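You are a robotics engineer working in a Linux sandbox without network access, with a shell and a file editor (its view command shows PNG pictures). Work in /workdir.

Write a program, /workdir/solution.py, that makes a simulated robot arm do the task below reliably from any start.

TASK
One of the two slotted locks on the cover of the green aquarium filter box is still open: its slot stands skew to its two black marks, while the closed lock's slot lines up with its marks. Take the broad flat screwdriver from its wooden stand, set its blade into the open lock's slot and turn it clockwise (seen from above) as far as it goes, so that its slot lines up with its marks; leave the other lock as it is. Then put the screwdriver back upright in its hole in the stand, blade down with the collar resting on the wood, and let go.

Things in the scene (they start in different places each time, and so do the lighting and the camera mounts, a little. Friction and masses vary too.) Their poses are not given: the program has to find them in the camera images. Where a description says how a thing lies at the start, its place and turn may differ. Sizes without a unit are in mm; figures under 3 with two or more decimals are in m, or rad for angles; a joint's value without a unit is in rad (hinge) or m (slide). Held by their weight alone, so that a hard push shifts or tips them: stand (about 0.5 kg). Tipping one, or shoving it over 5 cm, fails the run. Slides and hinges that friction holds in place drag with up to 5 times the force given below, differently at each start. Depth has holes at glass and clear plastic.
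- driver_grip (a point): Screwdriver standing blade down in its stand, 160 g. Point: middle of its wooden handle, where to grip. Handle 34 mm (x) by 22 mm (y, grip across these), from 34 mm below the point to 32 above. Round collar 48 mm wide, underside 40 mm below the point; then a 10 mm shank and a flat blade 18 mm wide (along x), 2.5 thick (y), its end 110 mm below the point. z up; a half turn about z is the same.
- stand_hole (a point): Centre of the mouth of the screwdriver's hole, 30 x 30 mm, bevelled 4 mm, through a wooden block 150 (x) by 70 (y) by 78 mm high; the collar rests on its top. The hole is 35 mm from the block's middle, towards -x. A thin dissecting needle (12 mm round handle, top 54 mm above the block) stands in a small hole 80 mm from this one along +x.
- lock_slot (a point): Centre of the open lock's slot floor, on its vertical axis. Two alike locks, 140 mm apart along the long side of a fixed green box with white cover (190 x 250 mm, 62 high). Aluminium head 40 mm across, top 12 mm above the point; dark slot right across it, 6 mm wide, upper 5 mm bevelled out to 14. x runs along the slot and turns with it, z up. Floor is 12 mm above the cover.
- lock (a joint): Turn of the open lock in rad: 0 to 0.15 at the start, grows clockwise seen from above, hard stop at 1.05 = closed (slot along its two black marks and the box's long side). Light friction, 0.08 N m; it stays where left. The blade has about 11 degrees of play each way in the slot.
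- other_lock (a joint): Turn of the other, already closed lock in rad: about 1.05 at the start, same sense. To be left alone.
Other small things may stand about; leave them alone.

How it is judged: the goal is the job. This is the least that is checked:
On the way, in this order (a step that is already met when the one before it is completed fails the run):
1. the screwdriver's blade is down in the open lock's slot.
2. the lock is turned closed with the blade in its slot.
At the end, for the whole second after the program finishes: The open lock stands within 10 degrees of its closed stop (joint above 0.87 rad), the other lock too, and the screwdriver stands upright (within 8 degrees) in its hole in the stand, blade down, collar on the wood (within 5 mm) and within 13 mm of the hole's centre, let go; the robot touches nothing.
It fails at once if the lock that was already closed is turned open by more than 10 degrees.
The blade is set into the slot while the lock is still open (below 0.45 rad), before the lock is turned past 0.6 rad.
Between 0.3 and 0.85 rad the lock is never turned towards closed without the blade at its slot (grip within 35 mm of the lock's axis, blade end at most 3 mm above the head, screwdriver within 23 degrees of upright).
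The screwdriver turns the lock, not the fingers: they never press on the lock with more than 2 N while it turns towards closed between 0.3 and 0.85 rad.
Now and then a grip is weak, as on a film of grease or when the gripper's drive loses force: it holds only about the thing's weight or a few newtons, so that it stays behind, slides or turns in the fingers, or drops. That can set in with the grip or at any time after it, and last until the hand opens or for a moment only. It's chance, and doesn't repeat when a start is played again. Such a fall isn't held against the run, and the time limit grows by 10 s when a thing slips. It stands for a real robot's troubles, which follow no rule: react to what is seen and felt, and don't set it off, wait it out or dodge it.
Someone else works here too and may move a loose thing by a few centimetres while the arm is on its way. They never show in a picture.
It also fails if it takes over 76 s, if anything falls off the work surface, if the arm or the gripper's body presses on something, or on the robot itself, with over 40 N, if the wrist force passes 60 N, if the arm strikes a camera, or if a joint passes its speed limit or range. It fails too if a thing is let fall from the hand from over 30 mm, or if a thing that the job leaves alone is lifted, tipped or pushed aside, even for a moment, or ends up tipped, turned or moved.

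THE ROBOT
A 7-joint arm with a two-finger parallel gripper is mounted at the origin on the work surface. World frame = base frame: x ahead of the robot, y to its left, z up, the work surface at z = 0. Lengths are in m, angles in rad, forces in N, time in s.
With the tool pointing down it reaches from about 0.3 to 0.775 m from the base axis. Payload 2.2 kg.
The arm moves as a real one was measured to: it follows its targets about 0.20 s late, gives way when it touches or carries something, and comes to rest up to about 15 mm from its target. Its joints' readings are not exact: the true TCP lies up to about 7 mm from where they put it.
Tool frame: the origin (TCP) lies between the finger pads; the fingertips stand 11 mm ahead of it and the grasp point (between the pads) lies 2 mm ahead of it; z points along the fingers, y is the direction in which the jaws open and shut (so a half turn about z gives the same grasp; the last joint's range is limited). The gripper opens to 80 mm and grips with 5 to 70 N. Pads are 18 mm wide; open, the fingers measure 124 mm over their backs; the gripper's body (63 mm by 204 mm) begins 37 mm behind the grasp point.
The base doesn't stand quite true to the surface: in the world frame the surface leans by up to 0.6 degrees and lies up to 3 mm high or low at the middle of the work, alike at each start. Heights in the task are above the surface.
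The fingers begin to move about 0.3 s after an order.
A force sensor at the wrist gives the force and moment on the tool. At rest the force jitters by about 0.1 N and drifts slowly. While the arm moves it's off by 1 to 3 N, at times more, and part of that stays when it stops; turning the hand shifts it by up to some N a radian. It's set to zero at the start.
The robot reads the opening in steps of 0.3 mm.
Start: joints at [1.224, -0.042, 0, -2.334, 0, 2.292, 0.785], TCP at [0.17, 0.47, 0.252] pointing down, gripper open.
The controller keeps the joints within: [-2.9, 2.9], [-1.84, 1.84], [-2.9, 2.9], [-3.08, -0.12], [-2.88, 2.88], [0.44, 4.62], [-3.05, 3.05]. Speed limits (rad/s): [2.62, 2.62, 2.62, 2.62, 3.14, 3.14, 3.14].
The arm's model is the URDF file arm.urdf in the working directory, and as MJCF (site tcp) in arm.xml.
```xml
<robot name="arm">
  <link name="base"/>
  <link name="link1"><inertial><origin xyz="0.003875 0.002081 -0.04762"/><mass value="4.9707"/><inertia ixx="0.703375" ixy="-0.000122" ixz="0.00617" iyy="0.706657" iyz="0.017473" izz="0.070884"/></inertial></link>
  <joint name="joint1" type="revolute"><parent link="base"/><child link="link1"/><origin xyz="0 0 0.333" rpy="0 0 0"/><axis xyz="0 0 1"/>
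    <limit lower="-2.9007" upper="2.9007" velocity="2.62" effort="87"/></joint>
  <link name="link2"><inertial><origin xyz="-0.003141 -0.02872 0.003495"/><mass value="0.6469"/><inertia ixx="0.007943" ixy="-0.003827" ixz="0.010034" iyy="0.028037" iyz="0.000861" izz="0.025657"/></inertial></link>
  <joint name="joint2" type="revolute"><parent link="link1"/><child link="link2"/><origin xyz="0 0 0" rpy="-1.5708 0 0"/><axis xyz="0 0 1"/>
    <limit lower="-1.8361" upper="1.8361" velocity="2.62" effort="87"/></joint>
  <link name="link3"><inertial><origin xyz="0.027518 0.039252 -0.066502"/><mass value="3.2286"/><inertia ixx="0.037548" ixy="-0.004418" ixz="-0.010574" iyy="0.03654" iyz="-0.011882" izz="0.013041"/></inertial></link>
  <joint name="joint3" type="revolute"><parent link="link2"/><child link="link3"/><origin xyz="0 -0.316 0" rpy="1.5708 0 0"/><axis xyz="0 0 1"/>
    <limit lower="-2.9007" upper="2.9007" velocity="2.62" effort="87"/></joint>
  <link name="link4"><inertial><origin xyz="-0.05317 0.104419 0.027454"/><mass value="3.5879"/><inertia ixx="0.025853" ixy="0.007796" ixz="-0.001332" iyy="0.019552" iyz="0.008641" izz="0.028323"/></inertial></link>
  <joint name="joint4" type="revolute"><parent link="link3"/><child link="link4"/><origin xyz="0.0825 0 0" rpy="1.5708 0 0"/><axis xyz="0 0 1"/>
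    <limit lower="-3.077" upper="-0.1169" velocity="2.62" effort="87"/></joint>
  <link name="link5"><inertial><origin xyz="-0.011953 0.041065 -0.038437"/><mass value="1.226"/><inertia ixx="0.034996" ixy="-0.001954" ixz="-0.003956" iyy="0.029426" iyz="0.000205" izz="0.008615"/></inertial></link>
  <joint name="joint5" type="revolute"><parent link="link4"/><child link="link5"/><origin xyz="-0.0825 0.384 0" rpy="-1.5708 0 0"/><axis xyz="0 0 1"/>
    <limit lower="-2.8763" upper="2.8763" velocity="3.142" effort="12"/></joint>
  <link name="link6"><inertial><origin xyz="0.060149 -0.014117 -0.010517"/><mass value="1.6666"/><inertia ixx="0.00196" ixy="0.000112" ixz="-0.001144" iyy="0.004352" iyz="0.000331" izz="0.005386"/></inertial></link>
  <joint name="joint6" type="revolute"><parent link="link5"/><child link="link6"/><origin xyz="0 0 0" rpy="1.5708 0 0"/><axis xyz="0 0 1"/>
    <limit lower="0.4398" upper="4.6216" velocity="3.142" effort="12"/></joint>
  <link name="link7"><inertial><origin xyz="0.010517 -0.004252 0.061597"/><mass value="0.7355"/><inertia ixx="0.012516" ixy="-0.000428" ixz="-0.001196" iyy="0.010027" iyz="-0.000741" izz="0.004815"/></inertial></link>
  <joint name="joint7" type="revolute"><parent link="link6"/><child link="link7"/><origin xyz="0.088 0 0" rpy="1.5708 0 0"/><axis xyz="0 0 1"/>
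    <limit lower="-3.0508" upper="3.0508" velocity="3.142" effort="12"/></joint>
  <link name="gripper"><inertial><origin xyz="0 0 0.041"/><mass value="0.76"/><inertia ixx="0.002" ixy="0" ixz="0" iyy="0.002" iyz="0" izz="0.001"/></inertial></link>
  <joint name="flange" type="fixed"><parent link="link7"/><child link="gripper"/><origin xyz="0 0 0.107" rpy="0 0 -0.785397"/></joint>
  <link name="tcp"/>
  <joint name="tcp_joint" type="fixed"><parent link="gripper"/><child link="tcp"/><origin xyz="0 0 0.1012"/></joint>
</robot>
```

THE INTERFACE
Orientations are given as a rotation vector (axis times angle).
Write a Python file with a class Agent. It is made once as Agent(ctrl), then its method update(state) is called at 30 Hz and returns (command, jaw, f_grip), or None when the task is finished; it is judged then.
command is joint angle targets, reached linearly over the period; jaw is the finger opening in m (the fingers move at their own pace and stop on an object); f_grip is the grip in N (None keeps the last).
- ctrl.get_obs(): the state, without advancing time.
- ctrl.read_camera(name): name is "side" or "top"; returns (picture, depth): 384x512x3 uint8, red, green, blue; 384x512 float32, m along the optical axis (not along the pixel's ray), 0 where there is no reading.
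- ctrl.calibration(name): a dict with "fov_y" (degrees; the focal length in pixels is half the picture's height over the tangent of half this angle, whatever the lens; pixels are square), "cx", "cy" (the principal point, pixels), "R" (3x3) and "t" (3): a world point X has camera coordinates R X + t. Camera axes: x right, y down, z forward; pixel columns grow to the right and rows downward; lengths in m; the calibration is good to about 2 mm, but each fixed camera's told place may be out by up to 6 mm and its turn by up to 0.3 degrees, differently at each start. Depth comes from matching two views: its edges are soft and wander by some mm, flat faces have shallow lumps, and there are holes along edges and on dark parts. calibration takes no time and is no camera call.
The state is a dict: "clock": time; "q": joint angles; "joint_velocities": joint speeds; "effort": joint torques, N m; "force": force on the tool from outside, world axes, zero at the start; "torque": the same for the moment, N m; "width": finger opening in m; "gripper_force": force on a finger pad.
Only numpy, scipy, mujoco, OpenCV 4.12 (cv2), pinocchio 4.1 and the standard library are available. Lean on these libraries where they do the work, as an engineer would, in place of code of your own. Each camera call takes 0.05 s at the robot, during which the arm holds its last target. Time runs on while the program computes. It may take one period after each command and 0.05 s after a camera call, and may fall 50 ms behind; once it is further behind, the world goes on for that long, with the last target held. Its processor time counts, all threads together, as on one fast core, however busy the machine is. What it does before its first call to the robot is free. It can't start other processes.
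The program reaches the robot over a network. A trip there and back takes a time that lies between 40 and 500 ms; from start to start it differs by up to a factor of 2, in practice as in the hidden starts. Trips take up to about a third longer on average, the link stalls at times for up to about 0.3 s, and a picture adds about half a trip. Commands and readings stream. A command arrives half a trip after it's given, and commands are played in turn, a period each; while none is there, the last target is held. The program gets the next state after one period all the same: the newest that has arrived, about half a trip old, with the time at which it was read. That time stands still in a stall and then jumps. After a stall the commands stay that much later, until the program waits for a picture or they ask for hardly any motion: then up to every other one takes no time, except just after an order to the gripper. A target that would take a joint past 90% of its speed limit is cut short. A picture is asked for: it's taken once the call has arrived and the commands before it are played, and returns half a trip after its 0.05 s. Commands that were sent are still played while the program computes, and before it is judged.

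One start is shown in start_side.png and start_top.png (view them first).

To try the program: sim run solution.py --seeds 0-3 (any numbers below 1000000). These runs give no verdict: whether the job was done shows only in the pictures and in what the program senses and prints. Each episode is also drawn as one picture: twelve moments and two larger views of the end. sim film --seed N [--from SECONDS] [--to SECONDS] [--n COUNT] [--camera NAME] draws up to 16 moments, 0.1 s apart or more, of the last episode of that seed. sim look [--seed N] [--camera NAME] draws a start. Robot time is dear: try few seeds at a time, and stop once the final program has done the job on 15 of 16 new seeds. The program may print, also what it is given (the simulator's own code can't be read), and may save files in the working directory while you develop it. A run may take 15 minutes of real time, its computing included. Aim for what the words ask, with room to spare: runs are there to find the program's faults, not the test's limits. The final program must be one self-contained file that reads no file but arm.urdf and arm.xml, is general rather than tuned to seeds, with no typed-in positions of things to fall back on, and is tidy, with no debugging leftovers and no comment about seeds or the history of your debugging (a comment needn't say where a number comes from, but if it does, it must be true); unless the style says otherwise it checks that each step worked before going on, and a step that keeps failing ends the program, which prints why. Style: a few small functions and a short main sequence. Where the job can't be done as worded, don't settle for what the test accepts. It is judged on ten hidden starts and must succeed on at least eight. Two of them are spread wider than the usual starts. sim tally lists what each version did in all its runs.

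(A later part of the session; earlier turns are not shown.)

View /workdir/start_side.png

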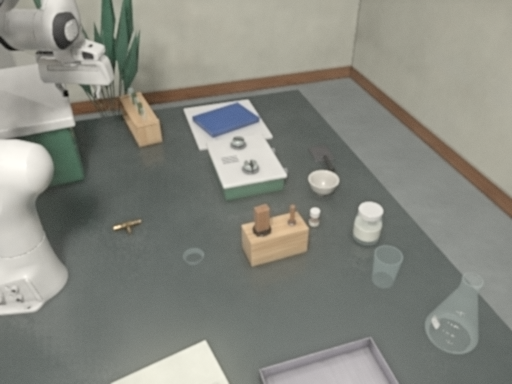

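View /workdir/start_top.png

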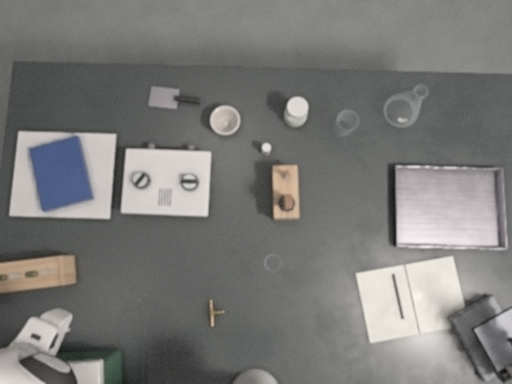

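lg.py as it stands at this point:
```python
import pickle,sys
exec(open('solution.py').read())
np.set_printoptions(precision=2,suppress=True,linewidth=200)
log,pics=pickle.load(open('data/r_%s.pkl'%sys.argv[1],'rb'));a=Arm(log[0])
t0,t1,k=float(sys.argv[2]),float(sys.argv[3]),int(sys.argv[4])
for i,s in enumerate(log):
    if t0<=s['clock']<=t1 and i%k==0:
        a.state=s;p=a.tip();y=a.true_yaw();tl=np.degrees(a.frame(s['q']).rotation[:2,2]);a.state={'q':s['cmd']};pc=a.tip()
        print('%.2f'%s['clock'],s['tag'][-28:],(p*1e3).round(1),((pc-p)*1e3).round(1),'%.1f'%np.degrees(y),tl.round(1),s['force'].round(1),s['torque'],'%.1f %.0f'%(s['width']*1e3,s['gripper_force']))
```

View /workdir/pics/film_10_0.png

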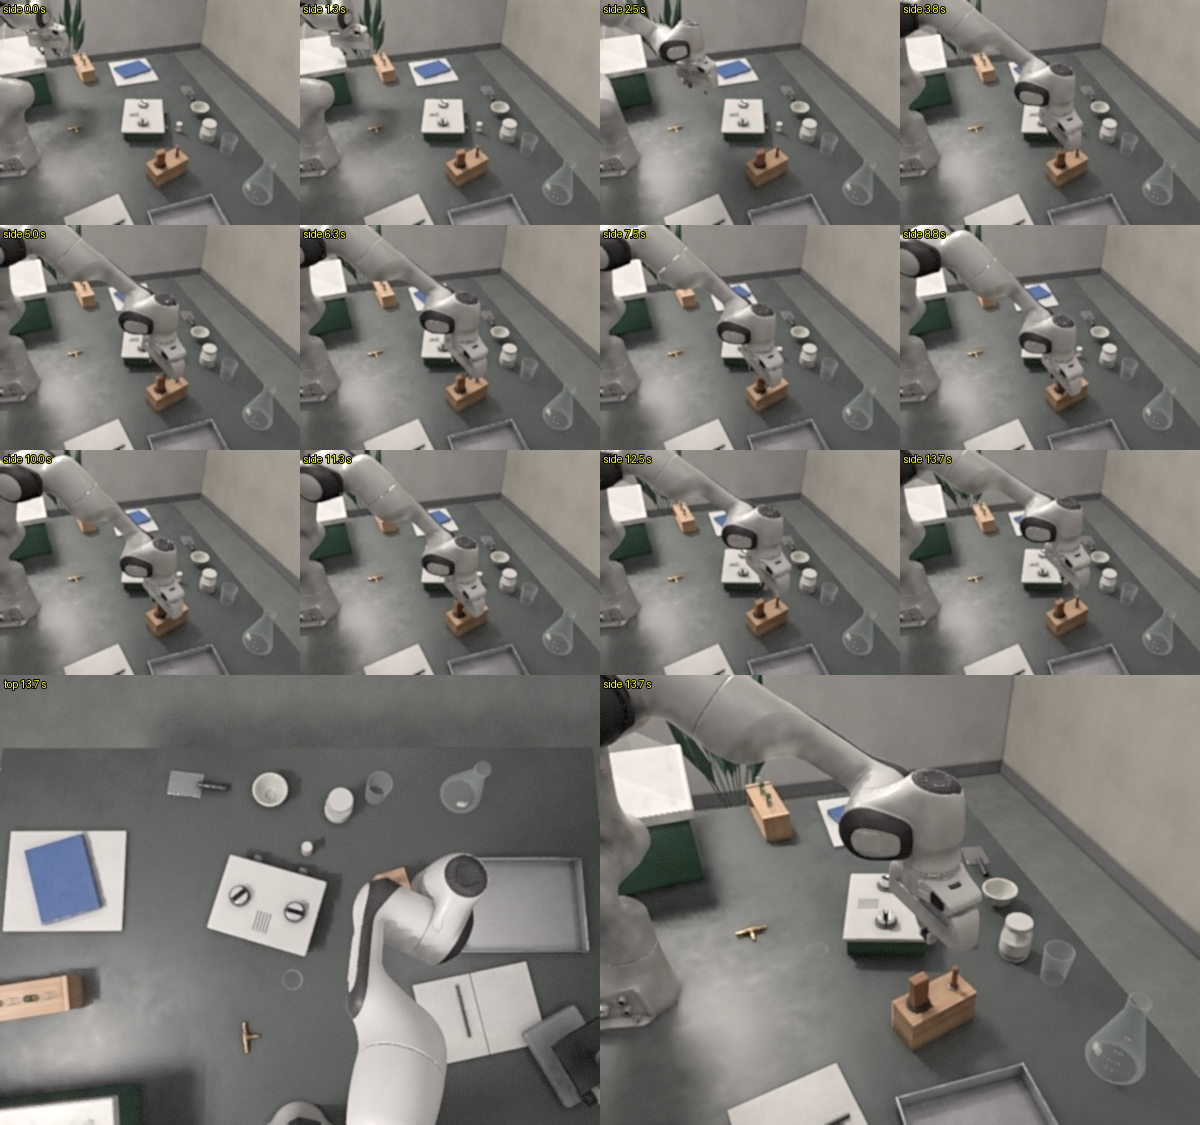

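```bash
cd /workdir; cat > idn.py <<'E'
import pickle,glob,numpy as np,pinocchio as pin
np.set_printoptions(precision=3,suppress=True,linewidth=200)
m=pin.buildModelFromUrdf('arm.urdf');d=m.createData();fr=m.getFrameId('gripper')
Kq=np.array([40,30,50,25,35,25,10.]);Dq=np.array([4,6,5,5,3,2,1.]);Kx=np.array([750,750,750,15,15,15.]);Dx=np.array([37,37,37,2,2,2.])
for f in glob.glob('data/ex_*')+glob.glob('data/r_*'):
    log,_=pickle.load(open(f,'rb'))
    q,c,v,F,t,E=[np.array([s[k] for s in log]) for k in('q','cmd','joint_velocities','force','clock','effort')]
    J=np.array([pin.computeFrameJacobian(m,d,x,fr,pin.LOCAL_WORLD_ALIGNED) for x in q])
    K=np.einsum('nij,i,nik->njk',J,Kx,J)+np.diag(Kq);D=np.einsum('nij,i,nik->njk',J,Dx,J)+np.diag(Dq)
    slow=(np.abs(v).max(1)<.12)&(np.linalg.norm(F,axis=1)<2.5)
    best=[]
    for L in range(2,10):
        tau=np.einsum('njk,nk->nj',K,np.roll(c,L,0)-q)-np.einsum('njk,nk->nj',D,v)+np.einsum('nij,ni->nj',J[:,:3],F*[0,0,1])
        o=[]
        for j in range(7):
            p,n=slow&(v[:,j]>.008),slow&(v[:,j]<-.008)
            if min(p.sum(),n.sum())<4:o.append([np.nan]*3);continue
            a,b=np.median(tau[p,j]),np.median(tau[n,j]);o.append([(a-b)/2,(a+b)/2,np.median(np.r_[abs(tau[p,j]-a),abs(tau[n,j]-b)])])
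        o=np.array(o).T;best.append((np.nanmean(o[2]),L,o))
    b=min(best,key=lambda x:x[0]);print(f,b[1]);print(b[2])
E
python idn.py; python lg.py 4718 9 17 1 | awk '{if($NF!=p)print; p=$NF}'; python lg.py 4714 11.2 14 2
```

```text
data/ex_2165.pkl 9
[[ 1.274  1.504    nan  1.887    nan  0.375  0.396]
 [-0.144 -0.88     nan  1.116    nan  0.233 -0.018]
 [ 0.446  0.757    nan  0.264    nan  0.057  0.009]]
data/ex_2166.pkl 7
[[ 1.764  2.807    nan  2.017    nan  0.446  0.403]
 [-0.427 -1.134    nan  0.825    nan  0.056 -0.013]
 [ 0.203  0.346    nan  0.197    nan  0.067  0.006]]
data/r_4718.pkl 9
[[ 1.7    2.292  1.198  1.968    nan  0.472  0.403]
 [-0.078 -0.782 -0.433  0.841    nan  0.154 -0.01 ]
 [ 0.611  0.597  0.09   0.502    nan  0.112  0.007]]
data/r_4719.pkl 9
[[ 0.946  1.736  0.636  1.06     nan  0.458  0.393]
 [-0.125 -1.392 -2.049  1.075    nan  0.167 -0.009]
 [ 0.32   0.377  0.304  0.316    nan  0.08   0.011]]
data/r_4714.pkl 9
[[ 1.277  1.996    nan  1.353    nan  0.527  0.404]
 [-0.504 -0.856    nan  0.582    nan  0.073 -0.015]
 [ 0.34   0.36     nan  0.198    nan  0.103  0.006]]
data/r_4715.pkl 9
[[ 0.831  1.598 -0.784  0.943    nan  0.453  0.381]
 [-0.132 -1.256 -0.834  1.366    nan  0.198 -0.025]
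 [ 0.472  0.462  0.474  0.409    nan  0.096  0.019]]
11.02 take/set_jaw [ 519.9 -137.3   17.9] [-1.1 -4.2  3.5] 21.0 [ 0.7 -0.2] [-0.1 -1.  -0.2] [-0.17 -0.   -0.03] 22.8 5
11.05 take/set_jaw [ 519.9 -137.4   17.9] [-1.1 -4.2  3.5] 21.0 [ 0.7 -0.2] [ 0.3 -0.3 -0.2] [ 0.01 -0.03  0.01] 21.8 69
14.12 set_blade/move [518.6 266.3 146. ] [14.  65.1 -0.5] 111.4 [-0.2  0. ] [ 1.2  1.  -1.8] [ 0.01 -0.04  0.02] 21.5 57
14.14 set_blade/move [518.8 273.3 145.8] [13.9 59.8 -0.3] 113.0 [-0.2  0. ] [ 1.1  0.8 -1.1] [ 0.08 -0.03  0.  ] 21.8 55
14.18 set_blade/move [519.1 282.  145.5] [13.6 52.2  0. ] 115.1 [-0.2  0. ] [ 0.4  0.9 -1.4] [ 0.09 -0.01  0.01] 21.8 54
11.24 take/set_jaw [ 532.4 -252.    17.9] [1.  0.6 2.1] 16.9 [ 0.7 -0.3] [ 0.3 -0.3 -0.5] [-0.05 -0.01  0.  ] 25.1 0
11.30 take/set_jaw [ 532.4 -252.    17.9] [1.1 0.6 2.1] 16.9 [ 0.7 -0.3] [ 0.1 -0.2  0. ] [-0.04  0.    0.01] 21.8 69
11.37 take/set_jaw [ 532.4 -252.    17.9] [1.1 0.6 2.1] 16.9 [ 0.7 -0.3] [-0.1 -0.2 -0.2] [-0.06 -0.01  0.01] 21.8 69
11.43 take/rise/move [ 532.4 -252.    17.9] [1.1 0.6 2.2] 16.9 [ 0.7 -0.3] [ 0.2 -0.2 -0.2] [-0.05 -0.02  0.01] 21.8 69
11.50 take/rise/move [ 532.3 -251.9   17.9] [1.  0.6 2.9] 16.9 [ 0.7 -0.3] [-0.4  0.1 -1. ] [ 0.01  0.06 -0.01] 21.8 17
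11.57 take/rise/move [ 532.3 -251.9   17.9] [0.8 0.7 5.4] 16.9 [ 0.7 -0.3] [ 0.1  0.1 -0.5] [-0.03 -0.   -0.  ] 22.0 4
11.63 take/rise/move [ 532.3 -251.9   17.9] [ 0.7  0.7 10.5] 16.9 [ 0.7 -0.3] [-0.1 -0.  -0.2] [-0.01  0.01 -0.  ] 22.0 3
11.70 take/rise/move [ 532.3 -251.9   17.9] [ 0.9  0.7 18.6] 16.9 [ 0.7 -0.3] [ 0.   0.  -0.6] [-0.  0. -0.] 22.0 3
11.78 take/rise/move [ 532.3 -251.9   17.9] [ 0.8  0.7 29.1] 16.9 [ 0.7 -0.3] [ 0.2  0.1 -0.3] [-0.01  0.   -0.  ] 22.0 3
11.83 take/rise/move [ 532.3 -251.9   18. ] [ 0.6  0.8 41.6] 16.9 [ 0.7 -0.3] [-0.1 -0.1 -0.8] [-0.03  0.02 -0.  ] 22.0 3
11.90 take/rise/move [ 532.3 -252.    18.6] [ 0.3  1.  55.2] 16.9 [ 0.6 -0.3] [ 0.4  0.  -1.2] [ 0.03  0.04 -0.01] 22.0 3
11.96 take/rise/move [ 532.6 -252.1   20.3] [-0.2  1.2 68.6] 16.9 [ 0.5 -0.2] [ 0.7  0.1 -1.7] [ 0.03  0.03 -0.01] 22.0 3
12.03 take/rise/move [ 533.1 -252.3   24.4] [-0.9  1.5 79.5] 16.9 [ 0.4 -0.2] [-0.  -0.5 -2. ] [ 0.02  0.04 -0.  ] 22.0 3
12.11 take/rise/move [ 533.9 -252.7   34. ] [-2.1  2.1 84.2] 16.9 [ 0.3 -0.1] [ 0.4  0.1 -1.3] [ 0.05  0.03 -0.01] 22.0 3
12.17 take/rise/move [ 534.7 -253.1   43.5] [-3.   2.5 87.3] 16.9 [ 0.3 -0.1] [-0.1 -0.1 -2.5] [ 0.02  0.03 -0.01] 22.0 3
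12.24 take/rise/move [ 535.6 -253.5   58.5] [-4.1  3.  82.7] 16.9 [ 0.3 -0.1] [ 0.3  0.8 -1.1] [0.06 0.01 0.  ] 21.8 3
```

```bash
cd /workdir; cat > rep.py <<'E'
import mujoco,numpy as np
Kq=np.array([40,30,50,25,35,25,10.]);Dq=np.array([4,6,5,5,3,2,1.]);Kx=np.array([750,750,750,15,15,15.]);Dx=np.array([37,37,37,2,2,2.])
class Rep:
    def __init__(s,q,fr,load,visc=0):
        s.m=m=mujoco.MjModel.from_xml_path('arm.xml');s.d=mujoco.MjData(m);m.opt.gravity[:]=0;m.opt.timestep=1/300;m.dof_frictionloss[:]=fr;m.dof_damping[:]=Dq+visc
        m.dof_solimp[:]=[.999,.9999,.001,.5,2];m.dof_solref[:]=[.007,1];s.d.qpos[:]=q;s.c=q.copy();s.load=load;s.b=m.body('gripper').id;s.J=np.zeros((6,7));mujoco.mj_forward(m,s.d)
    def step(s,c):
        m,d,J=s.m,s.d,s.J;mujoco.mj_jacBody(m,d,J[:3],J[3:],s.b);K=J.T@(Kx[:,None]*J)+np.diag(Kq);D=J.T@(Dx[:,None]*J)
        for i in range(10):
            d.qfrc_applied[:]=K@(s.c+(c-s.c)*(i+1)/10-d.qpos)-D@d.qvel-J[2]*s.load;mujoco.mj_step(m,d)
        s.c=c.copy();return d.qpos.copy()
if __name__=='__main__':
    import pickle,glob
    from scipy.optimize import least_squares
    np.set_printoptions(precision=3,suppress=True,linewidth=200)
    for f in ['data/r_4718.pkl','data/r_4719.pkl','data/r_4714.pkl','data/ex_2166.pkl']:
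        log,_=pickle.load(open(f,'rb'));log=[s for s in log if s['clock']<8.2]
        q=np.array([s['q'] for s in log]);c=np.array([s['cmd'] for s in log])
        def res(x):
            r=Rep(q[0],abs(x[:7]),x[7],abs(x[9]));o=np.array([r.step(u) for u in c]);n=np.arange(len(o))
            o=np.array([np.interp(n-x[8],n,o[:,j]) for j in range(7)]).T
            return ((o-q)[90:]*1e3).ravel()
        r=least_squares(res,[1.2,1.5,1,1.4,.8,.45,.4,1.5,4,.3],diff_step=.03,loss='soft_l1',max_nfev=15)
        print(f,r.x,np.median(abs(r.fun.reshape(-1,7)),0))
E
time python rep.py
```

```text
data/r_4718.pkl [0.587 1.794 0.475 1.189 1.801 0.407 0.433 1.038 8.547 2.341] [1.513 0.93  1.303 1.359 0.099 2.933 1.552]
data/r_4719.pkl [1.288 1.891 1.146 1.156 0.8   0.55  0.371 0.522 7.842 0.003] [2.16  1.242 1.216 1.861 0.01  3.321 1.615]
data/r_4714.pkl [1.187 2.322 1.168 1.426 0.8   0.82  0.419 1.112 5.747 0.001] [3.103 3.414 2.259 2.146 0.045 2.585 2.218]
data/ex_2166.pkl [1.275 1.368 0.002 1.69  1.394 0.496 0.535 1.4   7.614 1.046] [0.719 1.318 1.131 1.91  0.09  0.524 0.043]

real	0m34.241s
user	0m34.569s
sys	0m0.252s
```

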